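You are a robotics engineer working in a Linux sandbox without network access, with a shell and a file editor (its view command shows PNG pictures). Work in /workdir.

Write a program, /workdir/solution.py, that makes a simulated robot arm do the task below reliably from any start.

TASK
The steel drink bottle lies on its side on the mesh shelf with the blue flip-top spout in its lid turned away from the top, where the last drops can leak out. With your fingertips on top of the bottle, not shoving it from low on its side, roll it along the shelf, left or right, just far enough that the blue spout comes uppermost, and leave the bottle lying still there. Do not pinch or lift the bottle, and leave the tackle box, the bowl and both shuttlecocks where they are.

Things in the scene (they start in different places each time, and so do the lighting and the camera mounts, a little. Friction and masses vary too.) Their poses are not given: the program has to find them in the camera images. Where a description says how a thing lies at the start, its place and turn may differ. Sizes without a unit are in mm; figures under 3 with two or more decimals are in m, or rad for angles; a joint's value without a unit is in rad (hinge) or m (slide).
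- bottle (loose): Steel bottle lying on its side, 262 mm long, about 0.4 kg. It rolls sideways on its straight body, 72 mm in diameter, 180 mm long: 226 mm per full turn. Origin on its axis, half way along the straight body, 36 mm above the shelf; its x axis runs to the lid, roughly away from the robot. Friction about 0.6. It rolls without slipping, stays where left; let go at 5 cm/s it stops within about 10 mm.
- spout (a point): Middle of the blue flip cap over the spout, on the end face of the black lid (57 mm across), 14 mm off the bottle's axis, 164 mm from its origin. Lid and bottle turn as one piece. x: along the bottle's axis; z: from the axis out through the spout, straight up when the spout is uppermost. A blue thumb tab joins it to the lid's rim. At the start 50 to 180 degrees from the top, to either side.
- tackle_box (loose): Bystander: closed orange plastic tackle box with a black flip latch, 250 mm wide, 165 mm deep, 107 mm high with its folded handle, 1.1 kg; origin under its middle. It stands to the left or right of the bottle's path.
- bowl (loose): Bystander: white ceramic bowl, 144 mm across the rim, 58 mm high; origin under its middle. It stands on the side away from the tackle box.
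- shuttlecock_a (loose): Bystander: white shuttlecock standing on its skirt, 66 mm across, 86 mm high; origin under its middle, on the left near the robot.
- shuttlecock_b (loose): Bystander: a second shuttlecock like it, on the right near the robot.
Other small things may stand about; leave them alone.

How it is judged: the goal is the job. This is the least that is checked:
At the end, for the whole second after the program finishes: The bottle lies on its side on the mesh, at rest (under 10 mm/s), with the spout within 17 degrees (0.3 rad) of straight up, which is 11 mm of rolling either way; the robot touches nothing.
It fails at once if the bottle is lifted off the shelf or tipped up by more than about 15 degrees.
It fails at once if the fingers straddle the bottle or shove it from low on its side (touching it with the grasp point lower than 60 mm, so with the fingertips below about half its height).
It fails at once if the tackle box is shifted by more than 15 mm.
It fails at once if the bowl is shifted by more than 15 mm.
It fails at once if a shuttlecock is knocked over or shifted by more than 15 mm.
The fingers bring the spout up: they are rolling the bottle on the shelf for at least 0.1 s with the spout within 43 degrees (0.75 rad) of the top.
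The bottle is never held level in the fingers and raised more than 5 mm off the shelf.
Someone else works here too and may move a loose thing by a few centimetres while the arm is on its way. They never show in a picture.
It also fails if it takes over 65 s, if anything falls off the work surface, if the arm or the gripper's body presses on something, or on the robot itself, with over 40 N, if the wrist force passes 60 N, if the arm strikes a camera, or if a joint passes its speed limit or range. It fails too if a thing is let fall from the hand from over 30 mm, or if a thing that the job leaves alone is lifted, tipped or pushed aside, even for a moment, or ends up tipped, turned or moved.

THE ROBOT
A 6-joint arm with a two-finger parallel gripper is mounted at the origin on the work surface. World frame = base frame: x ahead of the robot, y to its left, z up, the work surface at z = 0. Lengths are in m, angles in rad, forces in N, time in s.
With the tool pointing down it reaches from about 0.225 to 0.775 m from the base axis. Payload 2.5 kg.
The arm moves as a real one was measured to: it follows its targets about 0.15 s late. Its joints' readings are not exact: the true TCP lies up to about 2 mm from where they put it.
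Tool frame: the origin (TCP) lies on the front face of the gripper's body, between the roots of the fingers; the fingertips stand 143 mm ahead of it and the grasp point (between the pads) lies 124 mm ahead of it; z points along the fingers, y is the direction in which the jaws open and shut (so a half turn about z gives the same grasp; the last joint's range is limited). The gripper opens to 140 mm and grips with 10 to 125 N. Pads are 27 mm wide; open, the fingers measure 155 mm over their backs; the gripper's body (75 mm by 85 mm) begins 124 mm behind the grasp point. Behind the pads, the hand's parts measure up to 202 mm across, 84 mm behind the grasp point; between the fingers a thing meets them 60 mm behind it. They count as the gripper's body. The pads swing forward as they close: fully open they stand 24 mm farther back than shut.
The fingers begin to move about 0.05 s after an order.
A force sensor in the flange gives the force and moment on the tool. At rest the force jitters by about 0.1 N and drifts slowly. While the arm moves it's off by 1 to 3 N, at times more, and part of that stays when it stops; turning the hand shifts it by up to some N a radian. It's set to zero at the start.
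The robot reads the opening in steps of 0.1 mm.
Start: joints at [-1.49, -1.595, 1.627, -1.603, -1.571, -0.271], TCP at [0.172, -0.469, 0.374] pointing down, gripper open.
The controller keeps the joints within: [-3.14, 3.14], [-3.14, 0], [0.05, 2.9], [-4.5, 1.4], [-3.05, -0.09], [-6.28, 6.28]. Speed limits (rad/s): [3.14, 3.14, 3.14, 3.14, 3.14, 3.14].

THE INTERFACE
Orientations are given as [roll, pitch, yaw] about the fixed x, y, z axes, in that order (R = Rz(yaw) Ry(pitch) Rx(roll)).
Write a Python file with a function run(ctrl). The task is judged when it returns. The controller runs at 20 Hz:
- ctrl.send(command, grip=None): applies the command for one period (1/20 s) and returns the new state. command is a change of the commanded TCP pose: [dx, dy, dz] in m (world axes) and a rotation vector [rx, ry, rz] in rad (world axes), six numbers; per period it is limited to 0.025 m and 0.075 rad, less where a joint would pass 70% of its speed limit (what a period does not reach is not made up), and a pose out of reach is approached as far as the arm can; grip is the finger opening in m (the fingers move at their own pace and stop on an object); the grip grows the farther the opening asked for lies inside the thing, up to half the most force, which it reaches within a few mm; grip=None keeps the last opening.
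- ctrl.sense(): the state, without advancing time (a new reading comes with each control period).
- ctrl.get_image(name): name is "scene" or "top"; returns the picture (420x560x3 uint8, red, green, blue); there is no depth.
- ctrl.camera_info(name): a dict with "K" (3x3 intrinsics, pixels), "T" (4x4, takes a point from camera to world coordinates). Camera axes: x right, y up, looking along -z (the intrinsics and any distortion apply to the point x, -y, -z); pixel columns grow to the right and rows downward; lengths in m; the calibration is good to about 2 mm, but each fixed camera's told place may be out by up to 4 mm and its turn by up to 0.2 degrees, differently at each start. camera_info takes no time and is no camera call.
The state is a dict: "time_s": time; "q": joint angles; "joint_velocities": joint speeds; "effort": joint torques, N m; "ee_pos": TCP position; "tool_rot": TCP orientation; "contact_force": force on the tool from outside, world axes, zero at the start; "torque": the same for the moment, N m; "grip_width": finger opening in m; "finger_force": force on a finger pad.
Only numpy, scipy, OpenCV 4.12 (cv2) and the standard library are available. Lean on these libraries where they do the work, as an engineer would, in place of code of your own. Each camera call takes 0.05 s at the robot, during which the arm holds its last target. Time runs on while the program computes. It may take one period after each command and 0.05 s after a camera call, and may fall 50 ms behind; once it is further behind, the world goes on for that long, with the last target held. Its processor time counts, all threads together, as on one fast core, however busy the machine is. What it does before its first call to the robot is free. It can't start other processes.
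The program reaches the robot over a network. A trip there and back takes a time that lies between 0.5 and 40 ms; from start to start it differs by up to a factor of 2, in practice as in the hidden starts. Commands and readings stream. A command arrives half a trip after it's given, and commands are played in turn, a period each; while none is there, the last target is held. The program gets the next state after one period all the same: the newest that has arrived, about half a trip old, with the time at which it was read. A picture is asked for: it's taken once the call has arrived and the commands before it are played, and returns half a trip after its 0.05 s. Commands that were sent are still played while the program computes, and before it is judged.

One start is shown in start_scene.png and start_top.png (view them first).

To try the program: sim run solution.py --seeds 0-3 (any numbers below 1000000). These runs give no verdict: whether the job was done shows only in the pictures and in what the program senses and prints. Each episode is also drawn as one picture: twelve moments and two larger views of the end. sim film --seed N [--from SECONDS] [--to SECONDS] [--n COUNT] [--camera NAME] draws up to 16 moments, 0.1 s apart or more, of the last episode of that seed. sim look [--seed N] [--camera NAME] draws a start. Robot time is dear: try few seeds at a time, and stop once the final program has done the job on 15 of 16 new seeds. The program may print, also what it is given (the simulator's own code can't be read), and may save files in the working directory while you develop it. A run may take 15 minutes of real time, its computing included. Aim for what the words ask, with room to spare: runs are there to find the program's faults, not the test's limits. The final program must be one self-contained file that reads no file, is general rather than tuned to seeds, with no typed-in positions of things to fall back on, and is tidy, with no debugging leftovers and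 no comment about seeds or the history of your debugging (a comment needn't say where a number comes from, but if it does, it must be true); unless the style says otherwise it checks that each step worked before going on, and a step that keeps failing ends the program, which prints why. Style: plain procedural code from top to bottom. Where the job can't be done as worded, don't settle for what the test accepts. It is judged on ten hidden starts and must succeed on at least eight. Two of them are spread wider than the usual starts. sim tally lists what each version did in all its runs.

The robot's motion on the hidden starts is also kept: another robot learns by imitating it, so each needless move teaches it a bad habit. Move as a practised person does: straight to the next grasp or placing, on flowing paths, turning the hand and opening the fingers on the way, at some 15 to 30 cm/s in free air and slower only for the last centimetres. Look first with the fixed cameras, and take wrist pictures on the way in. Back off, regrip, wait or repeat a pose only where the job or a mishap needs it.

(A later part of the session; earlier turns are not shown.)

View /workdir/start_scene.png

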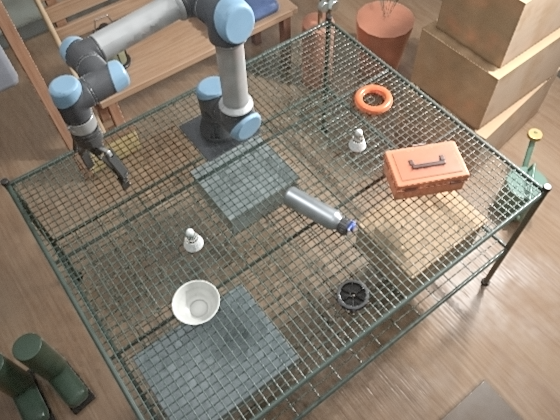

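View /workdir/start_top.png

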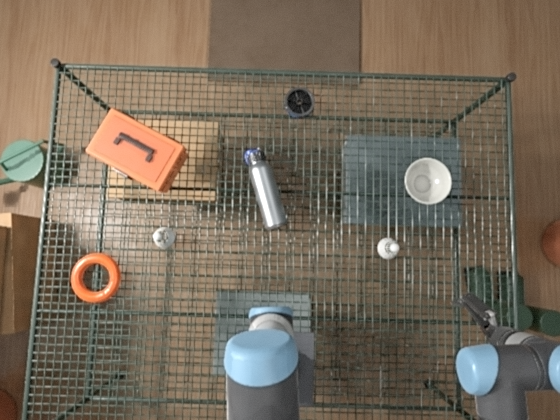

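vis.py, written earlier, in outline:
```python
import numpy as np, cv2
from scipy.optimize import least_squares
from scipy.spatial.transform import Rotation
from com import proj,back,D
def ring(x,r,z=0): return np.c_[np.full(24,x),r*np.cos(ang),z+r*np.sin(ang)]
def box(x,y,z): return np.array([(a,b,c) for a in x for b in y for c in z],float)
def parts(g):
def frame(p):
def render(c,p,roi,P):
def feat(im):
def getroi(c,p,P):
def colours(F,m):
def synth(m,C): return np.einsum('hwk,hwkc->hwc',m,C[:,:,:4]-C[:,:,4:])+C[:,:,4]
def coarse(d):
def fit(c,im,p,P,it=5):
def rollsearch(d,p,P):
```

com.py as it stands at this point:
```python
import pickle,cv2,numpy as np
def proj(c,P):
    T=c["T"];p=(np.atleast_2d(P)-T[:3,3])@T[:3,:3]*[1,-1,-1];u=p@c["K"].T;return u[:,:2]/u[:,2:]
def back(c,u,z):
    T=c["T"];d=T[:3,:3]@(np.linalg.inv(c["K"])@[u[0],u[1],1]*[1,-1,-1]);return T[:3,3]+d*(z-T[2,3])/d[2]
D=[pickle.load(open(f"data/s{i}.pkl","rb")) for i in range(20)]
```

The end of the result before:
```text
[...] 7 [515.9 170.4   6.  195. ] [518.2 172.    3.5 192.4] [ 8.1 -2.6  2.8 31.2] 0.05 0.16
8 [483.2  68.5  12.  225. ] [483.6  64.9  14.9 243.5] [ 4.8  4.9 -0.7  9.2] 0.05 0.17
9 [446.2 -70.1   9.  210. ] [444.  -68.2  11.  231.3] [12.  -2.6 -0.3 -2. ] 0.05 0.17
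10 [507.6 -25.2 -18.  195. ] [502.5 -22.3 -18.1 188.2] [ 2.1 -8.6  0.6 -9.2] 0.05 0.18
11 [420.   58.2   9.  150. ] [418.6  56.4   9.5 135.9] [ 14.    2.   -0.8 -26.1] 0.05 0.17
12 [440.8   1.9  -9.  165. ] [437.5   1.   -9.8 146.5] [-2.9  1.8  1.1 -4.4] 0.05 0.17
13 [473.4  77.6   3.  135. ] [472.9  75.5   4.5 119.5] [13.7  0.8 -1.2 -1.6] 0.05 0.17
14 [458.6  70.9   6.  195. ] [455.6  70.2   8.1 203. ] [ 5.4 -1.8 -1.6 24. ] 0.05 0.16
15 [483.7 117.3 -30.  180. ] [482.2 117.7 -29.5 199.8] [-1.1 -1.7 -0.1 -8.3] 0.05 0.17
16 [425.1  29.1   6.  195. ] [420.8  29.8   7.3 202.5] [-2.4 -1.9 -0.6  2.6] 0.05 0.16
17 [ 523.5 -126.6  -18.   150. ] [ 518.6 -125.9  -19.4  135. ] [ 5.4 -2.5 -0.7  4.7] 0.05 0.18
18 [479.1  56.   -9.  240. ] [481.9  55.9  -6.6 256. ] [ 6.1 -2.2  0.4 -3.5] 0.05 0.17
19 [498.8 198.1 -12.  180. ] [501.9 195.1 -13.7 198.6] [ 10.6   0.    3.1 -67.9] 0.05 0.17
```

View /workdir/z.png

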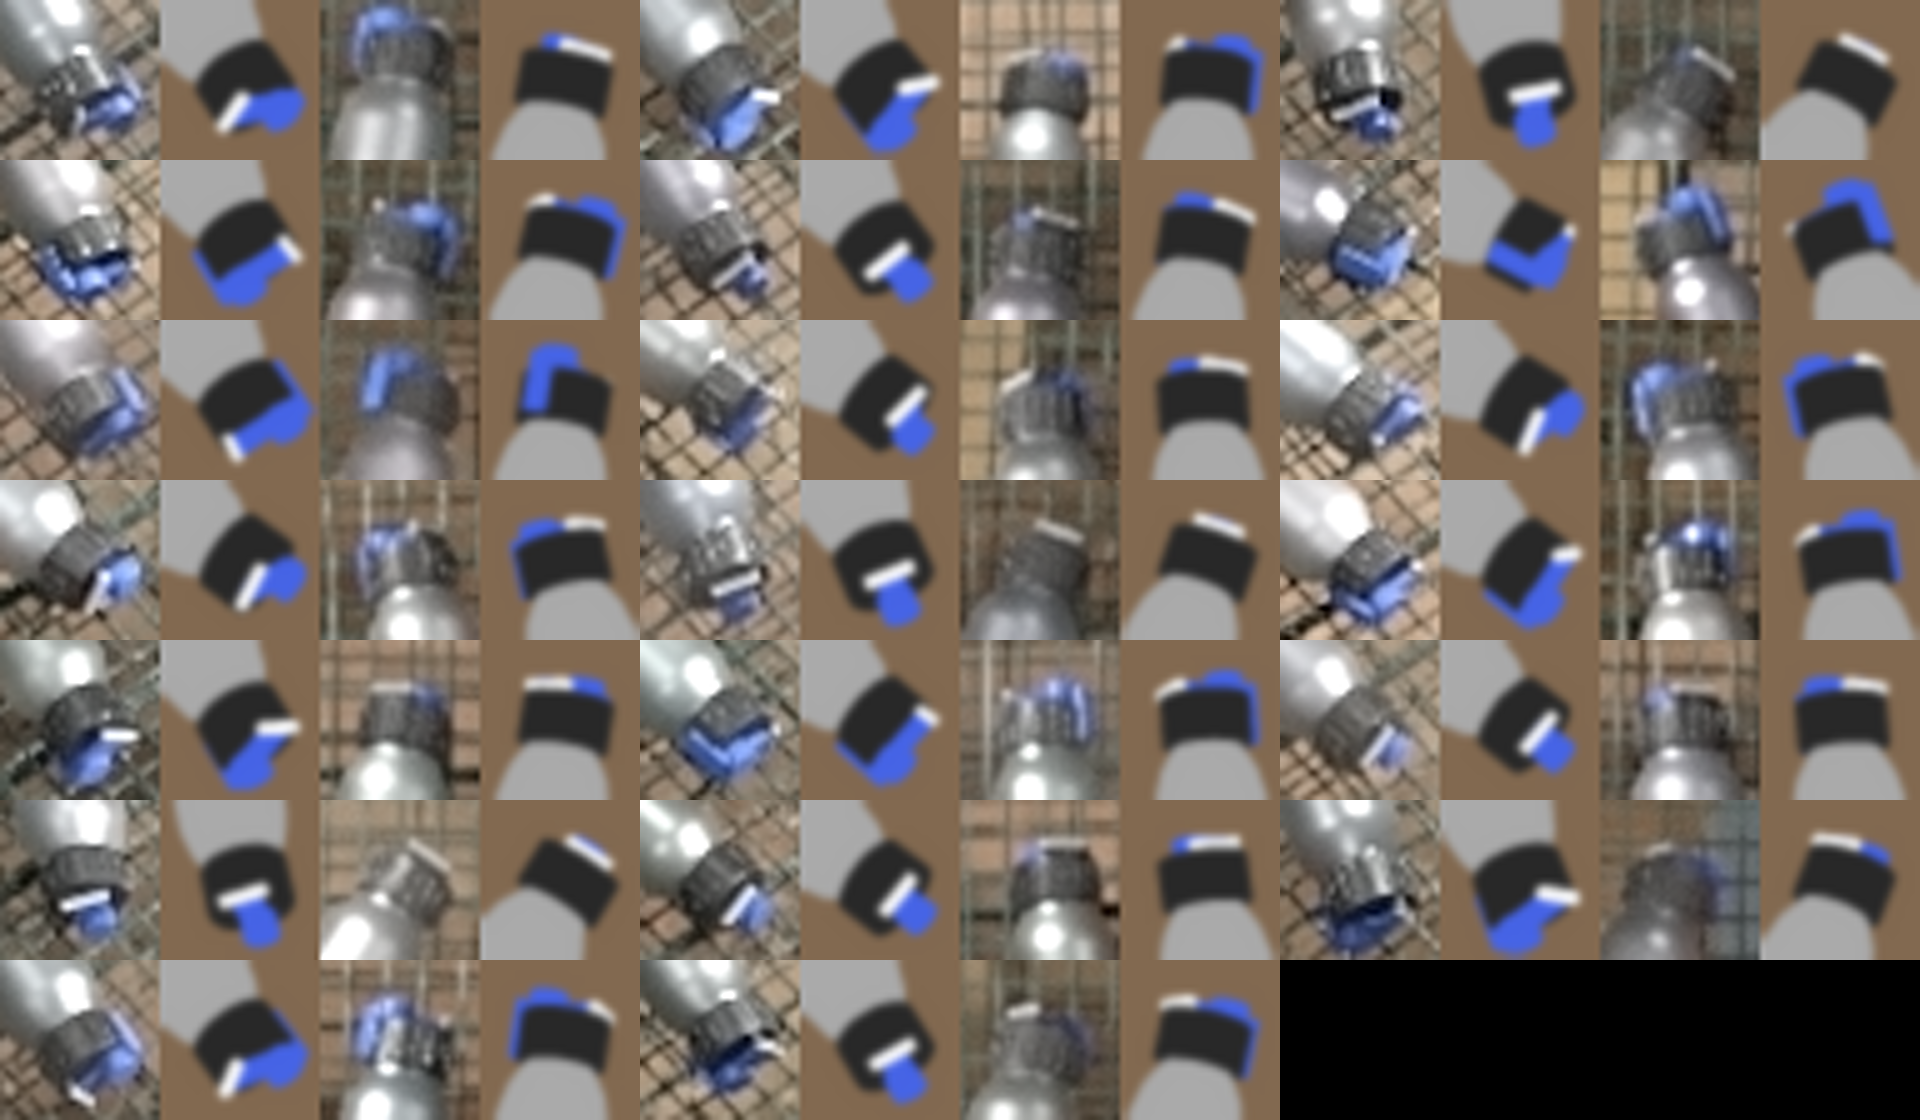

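```bash
cd /workdir; cat > cal.py <<'E'
from vis import *
import pickle
np.set_printoptions(suppress=True,linewidth=150)
poses=pickle.load(open('poses.pkl','rb'))
r0=np.radians([255,135,185,90,200,55,295,160,260,235,180,110,145,90,205,185,200,125,265,150])
X=[np.r_[a[:2],a[:2]+[.003,0],a[2],r] for (a,b),r in zip(poses,r0)]
g=dict(G0);g.update(tz=35,tw=8,sw=10);keys=list(g)
idx=[[0,1,4,5],[2,3,4,5]]
ST=np.array([.001]*4+[.008,.06])
for it in range(25):
    P=parts(g);Pd=[(parts({**g,k:g[k]+1}),parts({**g,k:g[k]-1})) for k in keys];n=len(keys)
    H=np.zeros((n+120,n+120));b=np.zeros(n+120);E=0
    for i,d in enumerate(D):
        for j,nm in enumerate(d):
            c=d[nm][0];p=X[i][idx[j]];roi=getroi(c,p,P);u,v,w,h=roi
            F=feat(np.mean(d[nm][1],0)[v:v+h,u:u+w]);m=render(c,p,roi,P);C=colours(F,m);r=(F-synth(m,C)).ravel()
            J=[(synth(render(c,p,roi,a),C)-synth(render(c,p,roi,bb),C)).ravel()/2 for a,bb in Pd]+[(synth(render(c,p+e,roi,P),C)-synth(render(c,p-e,roi,P),C)).ravel()/2 for e in np.diag(STEP)]
            J=np.stack(J,1);w=1/(1+(r/.15)**2);ii=np.r_[np.arange(n),n+6*i+np.array(idx[j])]
            H[np.ix_(ii,ii)]+=J.T@(J*w[:,None]);b[ii]+=J.T@(r*w);E+=(r**2).sum()
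    lam=np.r_[np.full(n,.02 if it>3 else 1e4),np.full(120,1e-3)];b[:n]+=.01*np.array([G0[k]-g[k] for k in keys])
    s=np.linalg.solve(H+np.diag(lam),b)
    for k,v in zip(keys,s):g[k]+=float(v)
    for i in range(20):X[i]+=ST*s[n+6*i:n+6*i+6]
    if it%4==0:print(E,{k:round(v,1) for k,v in g.items()})
pickle.dump(g,open('g.pkl','wb'));pickle.dump(X,open('X.pkl','wb'))
A=[]
for i,d in enumerate(D):
    x=X[i];ps=[fit(d[nm][0],d[nm][1][0],x[idx[j]],P,8)[0] for j,nm in enumerate(d)]
    print(i,np.degrees(x[4:]).round(1),((x[2:4]-x[:2])*1000).round(1),np.degrees(ps[0][2:]-x[4:]).round(1),np.degrees(ps[1][2:]-x[4:]).round(1))
    A.append(overlay(d,[x[k] for k in idx],P))
A.append(A[0]*0)
cv2.imwrite("z.png",np.vstack([np.hstack(A[r*3:r*3+3]) for r in range(7)])[...,::-1])
E
OMP_NUM_THREADS=1 python3 cal.py
```

View /workdir/z.png

```text
284.32425 {'x0': -92.0, 'xs': 88.0, 'xm': 108.0, 'rm': 31.0, 'xn': 124.0, 'rn': 22.0, 'l0': 126.0, 'l1': 156.0, 'cr': 12.0, 'c1': 172.0, 'sz0': -24.0, 'sz1': 28.0, 'sw': 10.0, 's1': 164.0, 't0': 128.0, 't1': 166.0, 'tz': 35.0, 'tw': 8.0, 'hx': 160.0, 'hz': -23.0, 'hw': 16.0, 'hr': 3.0}
257.98953 {'x0': -90.8, 'xs': 87.4, 'xm': 107.9, 'rm': 30.8, 'xn': 123.5, 'rn': 21.5, 'l0': 126.9, 'l1': 154.5, 'cr': 13.1, 'c1': 171.3, 'sz0': -21.3, 'sz1': 28.4, 'sw': 10.4, 's1': 164.0, 't0': 129.1, 't1': 165.7, 'tz': 34.3, 'tw': 8.7, 'hx': 159.9, 'hz': -22.2, 'hw': 15.0, 'hr': 3.6}
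233.76189 {'x0': -88.1, 'xs': 87.6, 'xm': 107.8, 'rm': 30.5, 'xn': 123.4, 'rn': 21.0, 'l0': 127.5, 'l1': 151.3, 'cr': 14.0, 'c1': 170.4, 'sz0': -16.3, 'sz1': 28.1, 'sw': 8.8, 's1': 164.9, 't0': 130.9, 't1': 164.7, 'tz': 32.7, 'tw': 10.5, 'hx': 160.2, 'hz': -20.3, 'hw': 13.9, 'hr': 4.3}
229.2537 {'x0': -87.0, 'xs': 87.4, 'xm': 107.6, 'rm': 30.7, 'xn': 123.8, 'rn': 20.9, 'l0': 127.4, 'l1': 150.3, 'cr': 13.9, 'c1': 170.3, 'sz0': -14.9, 'sz1': 28.4, 'sw': 8.0, 's1': 165.5, 't0': 131.4, 't1': 164.8, 'tz': 32.0, 'tw': 11.0, 'hx': 160.5, 'hz': -19.8, 'hw': 13.6, 'hr': 4.6}
227.77753 {'x0': -86.9, 'xs': 87.5, 'xm': 107.8, 'rm': 30.6, 'xn': 123.6, 'rn': 20.5, 'l0': 127.0, 'l1': 149.7, 'cr': 13.8, 'c1': 170.0, 'sz0': -14.5, 'sz1': 27.9, 'sw': 7.7, 's1': 165.4, 't0': 131.2, 't1': 164.4, 'tz': 31.8, 'tw': 11.1, 'hx': 160.3, 'hz': -19.6, 'hw': 13.3, 'hr': 4.7}
227.20381 {'x0': -86.7, 'xs': 87.3, 'xm': 107.8, 'rm': 30.5, 'xn': 123.7, 'rn': 20.3, 'l0': 126.8, 'l1': 149.4, 'cr': 13.8, 'c1': 170.0, 'sz0': -14.7, 'sz1': 27.9, 'sw': 7.4, 's1': 165.5, 't0': 131.6, 't1': 164.3, 'tz': 31.8, 'tw': 10.7, 'hx': 160.2, 'hz': -19.5, 'hw': 13.3, 'hr': 4.8}
226.78639 {'x0': -86.4, 'xs': 87.2, 'xm': 107.8, 'rm': 30.7, 'xn': 123.9, 'rn': 20.2, 'l0': 127.0, 'l1': 149.4, 'cr': 13.7, 'c1': 170.1, 'sz0': -14.4, 'sz1': 27.9, 'sw': 7.3, 's1': 165.6, 't0': 131.8, 't1': 164.4, 'tz': 31.8, 'tw': 10.7, 'hx': 160.4, 'hz': -19.4, 'hw': 13.3, 'hr': 4.9}
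0 [ -9.4 252. ] [16.2 -3.8] [-0.  -2.6] [0.  2.7]
1 [ -6.2 142.4] [-1.3  4.9] [ 0.2 -6.9] [-0.3  2.8]
2 [-26.4 202.5] [10.4 -6.6] [-0.2 -1.5] [ 0.3 13.9]
3 [-12.1  68.8] [ 4.6 -1.8] [0.2 2.6] [-0.5 -9.7]
4 [ -7.7 210.3] [ 9.  -5.1] [ 0.5 -3.6] [-0.5  7.7]
5 [19.8 59.8] [3.5 3.9] [-0.9  3.2] [  0.2 -10.3]
6 [ -8.6 319.9] [-1.1  0.1] [-0.5 -6.9] [0.6 3.7]
7 [  6.2 153. ] [10.7 -2.9] [-0.5 10.2] [  0.4 -20.3]
8 [ 14.  254.7] [-1.3  3.7] [ 0. -3.] [0.1 8.1]
9 [  9.9 233.7] [ 8.8 -4.1] [0. 1.] [ 0.1 -1.2]
10 [-17.7 188.3] [-0.7 -6.5] [-0.2 -0.6] [ 0.1 -1. ]
11 [ 9.2 94.6] [5.4 0.5] [-0.3 -9. ] [-0.1  4.4]
12 [ -8.4 145.4] [-4.9  4.1] [0.2 0.5] [ 0.1 -1.7]
13 [ 3.9 70.9] [4.1 2.1] [-0.2  2.7] [ -0.2 -14.4]
14 [  6.8 215.3] [ 2. -3.] [ 0.7 -3.4] [-0.2  4. ]
15 [-29.6 200.6] [-0.6 -1.6] [-0.1  0.1] [ 0.  -2.3]
16 [  6.3 206.1] [-3.7 -4. ] [0.1 2. ] [-0.2 -1.8]
17 [-18.8 114.8] [-5.4  1.3] [-0.  -9.1] [-0.4 -3.4]
18 [ -6.6 253.8] [ 1.3 -2. ] [-0.7 20.6] [ 0.1 -0.7]
19 [-10.5 135.2] [11.8 -0.6] [-0.2  2.1] [ 0.5 -2.6]
```

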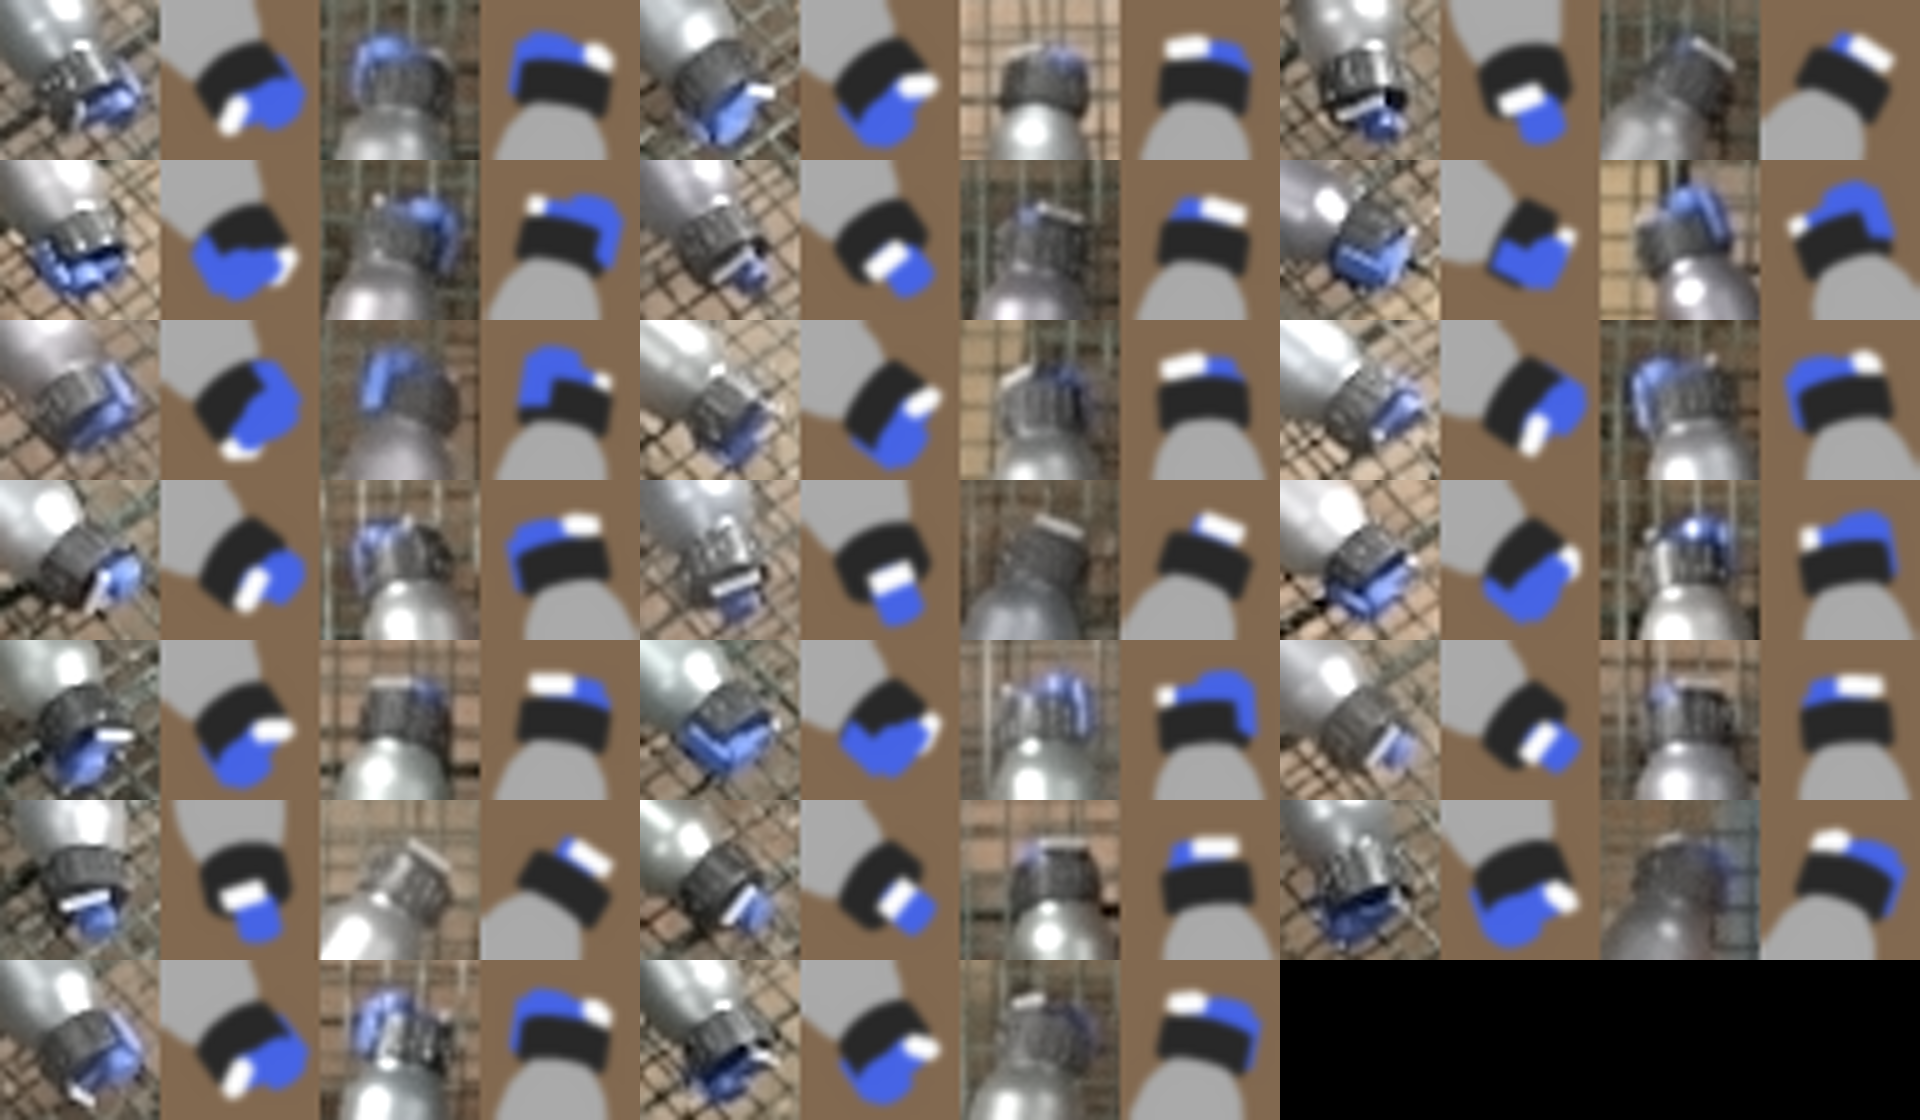

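```bash
cd /workdir; cat > exp.py <<'E'
import numpy as np, cv2, pickle
from scipy.spatial.transform import Rotation as Ro
TAB={TABLE}
def run(ctrl):
    cams={n:ctrl.camera_info(n) for n in("scene","top")}
    seed,x,y,yaw,roll=TAB["%.5f"%cams["top"]["T"][0,3]]
    s=ctrl.sense();cmd=s["ee_pos"].copy();cy=s["tool_rot"][2];log=[];ims=[]
    G,PSI=.06,np.radians(32)
    def go(p,yw=None,tag=0):
        nonlocal cmd,cy
        yw=cy if yw is None else yw
        s=ctrl.send(np.r_[p-cmd,0,0,yw-cy],G);cmd=np.array(p);cy=yw
        log.append(np.r_[s["time_s"],tag,cmd,s["ee_pos"],s["contact_force"],s["torque"],s["grip_width"],s["finger_force"]]);return s
    def line(p,n,yw=None,tag=0):
        a,b=cmd.copy(),cy
        for u in np.arange(1,n+1)/n:
            u=u*u*(3-2*u);s=go(a+(p-a)*u,None if yw is None else b+(yw-b)*u,tag)
        return s
    def shot():
        ims.append((ctrl.sense(),ctrl.get_image("scene")))
    roll=(roll+np.pi)%(2*np.pi)-np.pi
    l=np.array([-np.sin(yaw),np.cos(yaw),0])*np.sign(roll)
    c=np.array([x,y,.072+.143]);shot()
    line(c-l*.025+[0,0,.06],50,yaw+PSI-np.pi/2);shot()
    line(c-l*.025+[0,0,.003],12)
    for _ in range(8):s=go(cmd)
    f0=s["contact_force"];shot()
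    for _ in range(80):
        s=go(cmd-[0,0,.0002],tag=1)
        if s["contact_force"][2]-f0[2]>8:break
    for _ in range(10):s=go(cmd,tag=2)
    for k in range(66):
        f=s["contact_force"][2]-f0[2]
        s=go(cmd+l*.002+[0,0,np.clip((f-8)*.00002,-.0002,.0005)],tag=3)
        if k%5==0:shot()
    for _ in range(6):go(cmd,tag=4)
    line(cmd+[0,0,.04],12,tag=5);shot()
    pickle.dump((cams,np.array(log),ims,l),open(f"data/e{seed}.pkl","wb"))
E
python3 - <<'E'
from com import *
X=pickle.load(open('X.pkl','rb'))
T={"%.5f"%d["top"][0]["T"][0,3]:(i,*map(float,(x[:2]*.35+x[2:4]*.65)),float(x[4]),float(x[5])) for i,(d,x) in enumerate(zip(D,X))}
s=open('exp.py').read().replace('{TABLE}',repr(T));open('exp.py','w').write(s)
E
sim run exp.py --seeds 12
cat > pl.py <<'E'
import pickle,sys,numpy as np
np.set_printoptions(suppress=True,linewidth=170,precision=2)
cams,L,ims,l=pickle.load(open(f"data/e{sys.argv[1]}.pkl","rb"));a=np.cross(l,[0,0,1])
for r in L[55:]:print(np.r_[r[:2],r[2:5]@l*1e3,r[5:8]@l*1e3,r[4]*1e3,r[7]*1e3,r[8:11]@l,r[8:11]@a,r[10],r[11:14]@a,r[11:14]@l,r[14]*1e3,r[15]])
E
python3 pl.py 12
```

```text
seed 12: ran (12.38 s)
  peaks (forces smoothed over 0.04 s; joint_speed as a share of its limit): {'wrist_N': 20.08, 'joint_speed': 0.25}
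seed 12 drawn, picture: /workdir/pics/film_23_12.png
1 run
[  2.92   0.    40.33  40.22 246.5  265.55   0.67  -0.4    0.54  -0.03  -0.01  60.07   0.  ]
[  2.97   0.    40.33  40.25 239.44 260.29  -0.4   -0.61   0.15  -0.    -0.04  60.07   0.  ]
[  3.02   0.    40.33  40.27 232.78 254.22  -0.8   -0.57  -0.24   0.03  -0.03  60.07   0.  ]
[  3.07   0.    40.33  40.28 226.91 247.72  -0.24  -0.7    0.61  -0.    -0.06  60.07   0.  ]
[  3.12   0.    40.33  40.29 222.22 241.15  -0.46  -0.99   0.46   0.03  -0.07  60.07   0.  ]
[  3.17   0.    40.33  40.3  219.12 234.9   -0.46  -0.93   0.17   0.    -0.06  60.07   0.  ]
[  3.22   0.    40.33  40.3  218.   229.35  -0.3   -1.61  -0.14  -0.01  -0.08  60.07   0.  ]
[  3.27   0.    40.33  40.32 218.   224.88   0.25  -1.01  -0.66  -0.02  -0.08  60.07   0.  ]
[  3.32   0.    40.33  40.33 218.   221.8    0.03  -0.97  -0.12   0.01  -0.07  60.07   0.  ]
[  3.37   0.    40.33  40.33 218.   220.1   -0.36  -1.27  -0.13   0.02  -0.08  60.07   0.  ]
[  3.42   0.    40.33  40.33 218.   219.07   0.21  -0.73   0.03  -0.02  -0.06  60.07   0.  ]
[  3.47   0.    40.33  40.33 218.   218.54   0.04  -1.33   0.23   0.01  -0.08  60.07   0.  ]
[  3.52   0.    40.33  40.33 218.   218.28   0.22  -1.4    0.38  -0.03  -0.08  60.07   0.  ]
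[  3.57   0.    40.33  40.33 218.   218.14   0.42  -1.25   0.51  -0.02  -0.08  60.07   0.  ]
[  3.62   0.    40.33  40.33 218.   218.07   0.56  -1.15   0.36  -0.02  -0.07  60.07   0.  ]
[  3.73   1.    40.33  40.33 217.8  218.01   0.42  -1.08   0.45  -0.02  -0.05  60.07   0.  ]
[  3.78   1.    40.33  40.33 217.6  217.99   0.43  -1.18   0.36  -0.02  -0.07  60.07   0.  ]
[  3.83   1.    40.33  40.33 217.4  217.91   0.45  -1.24   0.16  -0.01  -0.05  60.07   0.  ]
[  3.88   1.    40.33  40.33 217.2  217.78   0.35  -0.95   0.25  -0.03  -0.06  60.07   0.  ]
[  3.93   1.    40.33  40.33 217.   217.61   0.54  -1.22   0.16  -0.03  -0.06  60.07   0.  ]
[  3.98   1.    40.33  40.33 216.8  217.43   0.51  -1.4    0.25  -0.03  -0.07  60.07   0.  ]
[  4.03   1.    40.33  40.33 216.6  217.24   0.35  -1.6    0.11  -0.01  -0.07  60.07   0.  ]
[  4.08   1.    40.33  40.33 216.4  217.05   0.62  -1.38  -0.    -0.01  -0.07  60.07   0.  ]
[  4.13   1.    40.33  40.33 216.2  216.85   0.21  -1.49   0.08  -0.02  -0.07  60.07   0.  ]
[  4.18   1.    40.33  40.33 216.   216.65   0.29  -1.4    0.18  -0.02  -0.07  60.07   0.  ]
[  4.23   1.    40.33  40.33 215.8  216.45   0.58  -1.06   0.25  -0.03  -0.05  60.07   0.  ]
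[  4.28   1.    40.33  40.33 215.6  216.25   0.36  -1.28   0.02  -0.01  -0.04  60.07   0.  ]
[  4.33   1.    40.33  40.33 215.4  216.05   0.46  -0.96  -0.13  -0.01  -0.06  60.07   0.  ]
[  4.38   1.    40.33  40.33 215.2  215.85   0.41  -0.83   0.02  -0.02  -0.05  60.07   0.  ]
[  4.43   1.    40.33  40.33 215.   215.65   0.33  -1.23   0.25  -0.02  -0.07  60.07   0.  ]
[  4.48   1.    40.33  40.33 214.8  215.45   0.43  -1.06   0.07  -0.03  -0.05  60.07   0.  ]
[  4.53   1.    40.33  40.33 214.6  215.25   0.66  -1.5    0.09  -0.03  -0.08  60.07   0.  ]
[  4.58   1.    40.33  40.33 214.4  215.05   0.42  -1.28   0.03  -0.02  -0.06  60.07   0.  ]
[  4.63   1.    40.33  40.33 214.2  214.85   0.52  -1.69  -0.11  -0.02  -0.08  60.07   0.  ]
[  4.68   1.    40.33  40.33 214.   214.65   0.81  -1.41  -0.04  -0.03  -0.07  60.07   0.  ]
[  4.73   1.    40.33  40.33 213.8  214.45   0.87  -1.41  -0.24  -0.03  -0.07  60.07   0.  ]
[  4.78   1.    40.33  40.33 213.6  214.25   0.98  -1.04   0.05  -0.03  -0.06  60.07   0.  ]
[  4.83   1.    40.33  40.33 213.4  214.05   0.32  -1.36   0.08  -0.02  -0.07  60.07   0.  ]
[  4.88   1.    40.33  40.33 213.2  213.85   0.39  -1.64   0.09  -0.01  -0.06  60.07   0.  ]
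[  4.93   1.    40.33  40.33 213.   213.65   0.38  -1.44   0.29  -0.01  -0.08  60.07   0.  ]
[  4.98   1.    40.33  40.33 212.8  213.45   0.29  -1.12   0.18  -0.01  -0.05  60.07   0.  ]
[  5.03   1.    40.33  40.33 212.6  213.25   0.15  -1.37   0.29  -0.01  -0.07  60.07   0.  ]
[  5.08   1.    40.33  40.33 212.4  213.05   0.06  -1.2    0.04  -0.02  -0.07  60.07   0.  ]
[  5.13   1.    40.33  40.33 212.2  212.85   0.13  -1.16   0.23  -0.02  -0.06  60.07   0.  ]
[  5.18   1.    40.33  40.33 212.   212.65   0.23  -1.36   0.28  -0.01  -0.07  60.07   0.  ]
[  5.23   1.    40.33  40.33 211.8  212.46   0.38  -1.69   2.43   0.05   0.    60.07   0.98]
[  5.28   1.    40.33  40.33 211.6  212.37   0.28  -2.76   5.46   0.13   0.4   60.07   2.47]
[  5.33   1.    40.33  40.33 211.4  212.28   0.19  -4.16   8.09   0.19   0.75  60.07   3.92]
[  5.38   1.    40.33  40.32 211.2  212.21   0.35  -5.52  11.23   0.26   1.08  60.07   5.37]
[  5.43   2.    40.33  40.32 211.2  212.13   0.17  -6.84  14.25   0.37   1.43  60.07   6.85]
[  5.48   2.    40.33  40.32 211.2  212.08   0.26  -7.78  16.65   0.43   1.77  60.07   8.06]
[  5.53   2.    40.33  40.32 211.2  212.05   0.25  -8.27  17.57   0.47   1.95  59.92   8.68]
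[  5.58   2.    40.33  40.33 211.2  212.03   0.2   -8.6   18.22   0.5    2.04  59.92   8.97]
[  5.63   2.    40.33  40.33 211.2  212.02   0.31  -8.7   18.59   0.48   2.07  59.92   9.11]
[  5.68   2.    40.33  40.33 211.2  212.02   0.3   -8.69  18.52   0.5    2.12  59.92   9.18]
[  5.73   2.    40.33  40.33 211.2  212.02   0.28  -8.78  18.8    0.51   2.12  59.92   9.21]
[  5.78   2.    40.33  40.33 211.2  212.02   0.32  -8.79  18.97   0.51   2.13  59.92   9.23]
[  5.83   2.    40.33  40.33 211.2  212.02   0.23  -8.91  18.96   0.5    2.14  59.92   9.24]
[  5.88   2.    40.33  40.33 211.2  212.02   0.06  -8.73  18.84   0.51   2.14  59.92   9.24]
[  5.93   3.    42.33  40.33 211.41 212.02   0.27  -8.87  18.94   0.49   2.15  59.92   9.25]
[  6.05   3.    44.33  41.28 211.62 212.07   0.37  -7.65  16.59   0.3    1.97  59.92   8.18]
[  6.1    3.    46.33  41.92 211.79 212.1   -0.27  -6.85  16.37   0.24   1.84  59.92   7.67]
[  6.15   3.    48.33  42.97 211.95 212.15  -0.97  -6.84  14.22   0.18   1.62  59.92   6.75]
[  6.2    3.    50.33  44.42 212.06 212.2   -0.58  -6.52  11.72   0.18   1.4   59.92   5.69]
[  6.25   3.    52.33  46.12 212.13 212.26  -0.76  -5.58   9.38   0.17   1.17  59.92   4.68]
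[  6.37   3.    54.33  50.16 212.15 212.35  -0.59  -3.08   5.96   0.17   0.8   59.92   3.12]
[  6.42   3.    56.33  51.34 212.1  212.36  -0.85  -2.53   5.47   0.06   0.75  59.92   2.93]
[  6.47   3.    58.33  52.68 212.04 212.37  -0.58  -2.67   5.92   0.05   0.71  59.92   2.87]
[  6.52   3.    60.33  54.27 212.   212.36  -1.11  -3.68   6.19   0.07   0.72  59.92   3.01]
[  6.57   3.    62.33  56.05 211.95 212.35  -1.2   -4.53   6.52   0.08   0.77  59.92   3.29]
[  6.68   3.    64.33  60.14 211.91 212.32  -0.43  -4.45   8.45   0.16   0.93  59.92   3.86]
[  6.73   3.    66.33  61.33 211.92 212.31  -0.54  -4.15   9.14   0.04   0.97  59.92   4.05]
[  6.78   3.    68.33  62.67 211.93 212.31  -0.44  -4.75   9.44   0.05   1.02  59.92   4.24]
[  6.83   3.    70.33  64.27 211.95 212.3   -0.62  -4.67   8.98   0.04   1.08  59.92   4.32]
[  6.88   3.    72.33  66.04 211.97 212.31  -0.31  -5.24   8.37   0.04   1.08  59.92   4.29]
[  7.     3.    74.33  70.14 211.97 212.31   0.94  -3.79   8.5    0.08   1.01  59.92   3.98]
[  7.05   3.    76.33  71.33 211.97 212.31   0.29  -3.48   7.85  -0.     0.98  59.92   3.92]
[  7.1    3.    78.33  72.68 211.96 212.31  -0.24  -4.08   8.24   0.01   0.94  59.92   3.8 ]
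[  7.15   3.    80.33  74.28 211.96 212.29  -0.97  -4.48   7.01   0.03   0.9   59.92   3.6 ]
[  7.2    3.    82.33  76.06 211.93 212.28  -0.5   -4.54   7.17   0.04   0.83  59.92   3.33]
[  7.32   3.    84.33  80.16 211.91 212.2   -0.13  -4.3    5.58   0.15   0.55  59.92   2.53]
[  7.37   3.    86.33  81.36 211.85 212.17  -0.82  -3.46   5.13   0.07   0.51  59.92   2.32]
[  7.42   3.    88.33  82.7  211.79 212.12  -0.99  -2.37   4.7    0.07   0.47  60.07   2.04]
[  7.47   3.    90.33  84.3  211.71 212.07  -0.99  -2.4    3.98   0.08   0.36  60.07   1.7 ]
[  7.52   3.    92.33  86.07 211.62 212.    -0.53  -1.89   3.83   0.03   0.3   60.07   1.66]
[  7.63   3.    94.33  90.1  211.53 211.95  -1.02  -2.33   7.37  -0.12   0.7   60.07   3.23]
[  7.68   3.    96.33  91.27 211.51 211.96  -1.63  -2.72   7.77  -0.26   0.93  60.07   4.03]
[  7.73   3.    98.33  92.61 211.5  211.97  -1.78  -3.93  10.32  -0.32   1.23  60.07   5.04]
[  7.78   3.   100.33  94.19 211.54 212.    -1.13  -4.2   12.47  -0.39   1.55  60.07   6.06]
[  7.83   3.   102.33  95.96 211.62 212.05  -1.63  -5.01  14.17  -0.37   1.85  60.07   6.94]
[  7.95   3.   104.33 100.06 211.74 212.19  -0.62  -5.84  15.84  -0.26   2.17  60.07   7.75]
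[  8.     3.   106.33 101.27 211.89 212.23  -1.19  -5.84  16.09  -0.31   2.17  60.07   7.75]
[  8.05   3.   108.33 102.62 212.04 212.29  -1.11  -6.11  15.24  -0.27   2.09  60.07   7.4 ]
[  8.1    3.   110.33 104.23 212.18 212.35  -0.81  -5.91  13.35  -0.24   1.96  60.07   6.68]
[  8.15   3.   112.33 106.02 212.28 212.41  -0.93  -5.38  11.45  -0.17   1.69  60.07   5.7 ]
[  8.27   3.   114.33 110.13 212.34 212.51  -0.16  -3.18   7.51  -0.06   1.09  60.07   3.72]
[  8.32   3.   116.33 111.32 212.33 212.52  -1.06  -3.29   6.86  -0.1    0.97  60.07   3.37]
[  8.37   3.   118.33 112.67 212.3  212.54  -1.12  -3.28   5.78  -0.11   0.88  60.07   3.07]
[  8.42   3.   120.33 114.27 212.24 212.55  -0.61  -2.85   6.36  -0.13   0.88  60.07   3.02]
[  8.47   3.   122.33 116.05 212.2  212.54  -0.12  -2.68   6.11  -0.14   0.93  60.07   3.17]
[  8.58   3.   124.33 120.13 212.16 212.52   0.15  -3.93   7.33  -0.13   1.08  60.07   3.77]
[  8.63   3.   126.33 121.32 212.14 212.52  -0.25  -3.91   8.45  -0.2    1.13  60.07   4.  ]
[  8.68   3.   128.33 122.66 212.14 212.51  -0.4   -4.55   8.53  -0.2    1.23  60.07   4.26]
[  8.73   3.   130.33 124.26 212.14 212.5    0.14  -4.39   9.35  -0.25   1.29  60.07   4.45]
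[  8.78   3.   132.33 126.04 212.16 212.5   -0.58  -4.66   9.47  -0.24   1.33  60.07   4.56]
[  8.89   3.   134.33 129.91 212.19 212.51  -0.24  -5.18   9.32  -0.17   1.34  60.07   4.54]
[  8.94   3.   136.33 131.19 212.2  212.51  -0.6   -4.61   9.6   -0.26   1.34  60.07   4.54]
[  8.99   3.   138.33 132.59 212.23 212.52  -0.26  -4.26   9.58  -0.29   1.33  60.07   4.45]
[  9.04   3.   140.33 134.23 212.25 212.53  -0.13  -4.28   9.59  -0.28   1.3   60.07   4.33]
[  9.09   3.   142.33 136.02 212.28 212.54  -0.51  -3.81   9.2   -0.26   1.28  60.07   4.18]
[  9.21   3.   144.33 140.13 212.3  212.55  -0.44  -3.66   8.17  -0.14   1.15  60.07   3.72]
[  9.26   3.   146.33 141.33 212.29 212.56  -1.16  -3.25   7.55  -0.19   1.08  60.07   3.59]
[  9.31   3.   148.33 142.68 212.28 212.55  -0.52  -3.04   7.24  -0.21   1.02  60.07   3.36]
[  9.36   3.   150.33 144.28 212.25 212.54  -0.71  -3.48   6.31  -0.17   0.93  60.07   3.09]
[  9.41   3.   152.33 146.06 212.21 212.52  -0.55  -3.75   5.56  -0.14   0.86  60.07   2.79]
[  9.53   3.   154.33 150.16 212.16 212.43  -0.36  -2.08   4.14   0.02   0.62  60.07   2.02]
[  9.57   3.   156.33 151.35 212.07 212.38  -0.55  -2.03   3.86  -0.07   0.55  60.07   1.83]
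[  9.62   3.   158.33 152.7  211.98 212.33  -0.24  -1.9    3.88  -0.06   0.48  60.07   1.58]
[  9.68   3.   160.33 154.3  211.89 212.26  -0.19  -1.93   3.04  -0.07   0.4   60.07   1.31]
[  9.72   3.   162.33 156.07 211.79 212.17  -0.7   -1.74   2.25  -0.04   0.31  60.07   1.02]
[  9.84   3.   164.33 160.16 211.66 211.94   0.47  -1.18   0.87   0.05   0.15  60.07   0.43]
[  9.89   3.   166.33 161.35 211.51 211.86  -0.94  -1.19   0.4    0.01   0.1   60.07   0.31]
[  9.94   3.   168.33 162.69 211.35 211.76  -0.56  -1.44   0.95  -0.02   0.02  60.07   0.18]
[  9.99   3.   170.33 164.29 211.21 211.66   0.02  -1.26   0.48  -0.05  -0.02  60.07   0.07]
[ 10.04   3.   172.33 166.07 211.05 211.53  -0.9   -0.61   0.08  -0.01  -0.04  60.07   0.01]
[ 10.16   4.   172.33 170.15 211.05 211.22   0.46  -0.38  -0.33   0.04  -0.01  60.07   0.  ]
[ 10.21   4.   172.33 171.15 211.05 211.14   0.18  -0.48  -0.21   0.03  -0.02  60.07   0.  ]
[ 10.26   4.   172.33 171.71 211.05 211.08   0.52  -0.5   -0.61   0.01  -0.02  60.07   0.  ]
[ 10.31   4.   172.33 172.01 211.05 211.07   0.19  -0.19  -0.5   -0.01  -0.    60.07   0.  ]
[ 10.36   4.   172.33 172.16 211.05 211.05   0.11  -0.49  -0.25  -0.01   0.01  60.07   0.  ]
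[ 10.41   4.   172.33 172.24 211.05 211.04   0.08  -0.44  -0.22  -0.01  -0.01  60.07   0.  ]
[ 10.46   5.   172.33 172.29 211.84 211.05   0.17  -0.37  -0.21  -0.01  -0.03  60.07   0.  ]
[ 10.51   5.   172.33 172.31 214.01 211.11  -0.09  -0.64  -0.42  -0.    -0.02  60.07   0.  ]
[ 10.56   5.   172.33 172.31 217.3  211.53  -0.13  -0.48  -0.19   0.    -0.03  60.07   0.  ]
[ 10.61   5.   172.33 172.32 221.42 212.66   0.22  -0.95  -0.69  -0.02  -0.01  60.07   0.  ]
[ 10.66   5.   172.33 172.32 226.09 214.7    0.15  -0.59  -0.39   0.    -0.01  60.07   0.  ]
[ 10.71   5.   172.33 172.32 231.05 217.64  -0.89  -1.49   0.25   0.03  -0.08  60.07   0.  ]
[ 10.76   5.   172.33 172.32 236.   221.34  -1.14  -0.68   0.17   0.02  -0.08  60.07   0.  ]
[ 10.81   5.   172.33 172.33 240.68 225.58  -0.24  -0.4    0.11   0.    -0.05  60.07   0.  ]
[ 10.86   5.   172.33 172.33 244.8  230.14  -0.3   -0.82  -0.19   0.03  -0.03  60.07   0.  ]
[ 10.91   5.   172.33 172.33 248.09 234.75  -0.33  -1.97  -0.48   0.01  -0.07  60.07   0.  ]
[ 10.96   5.   172.33 172.34 250.26 239.14   0.04  -1.25   0.52   0.01  -0.04  60.07   0.  ]
[ 11.01   5.   172.33 172.34 251.05 243.05   0.06  -0.74   0.39   0.01  -0.06  60.07   0.  ]
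```

View /workdir/pics/film_23_12.png

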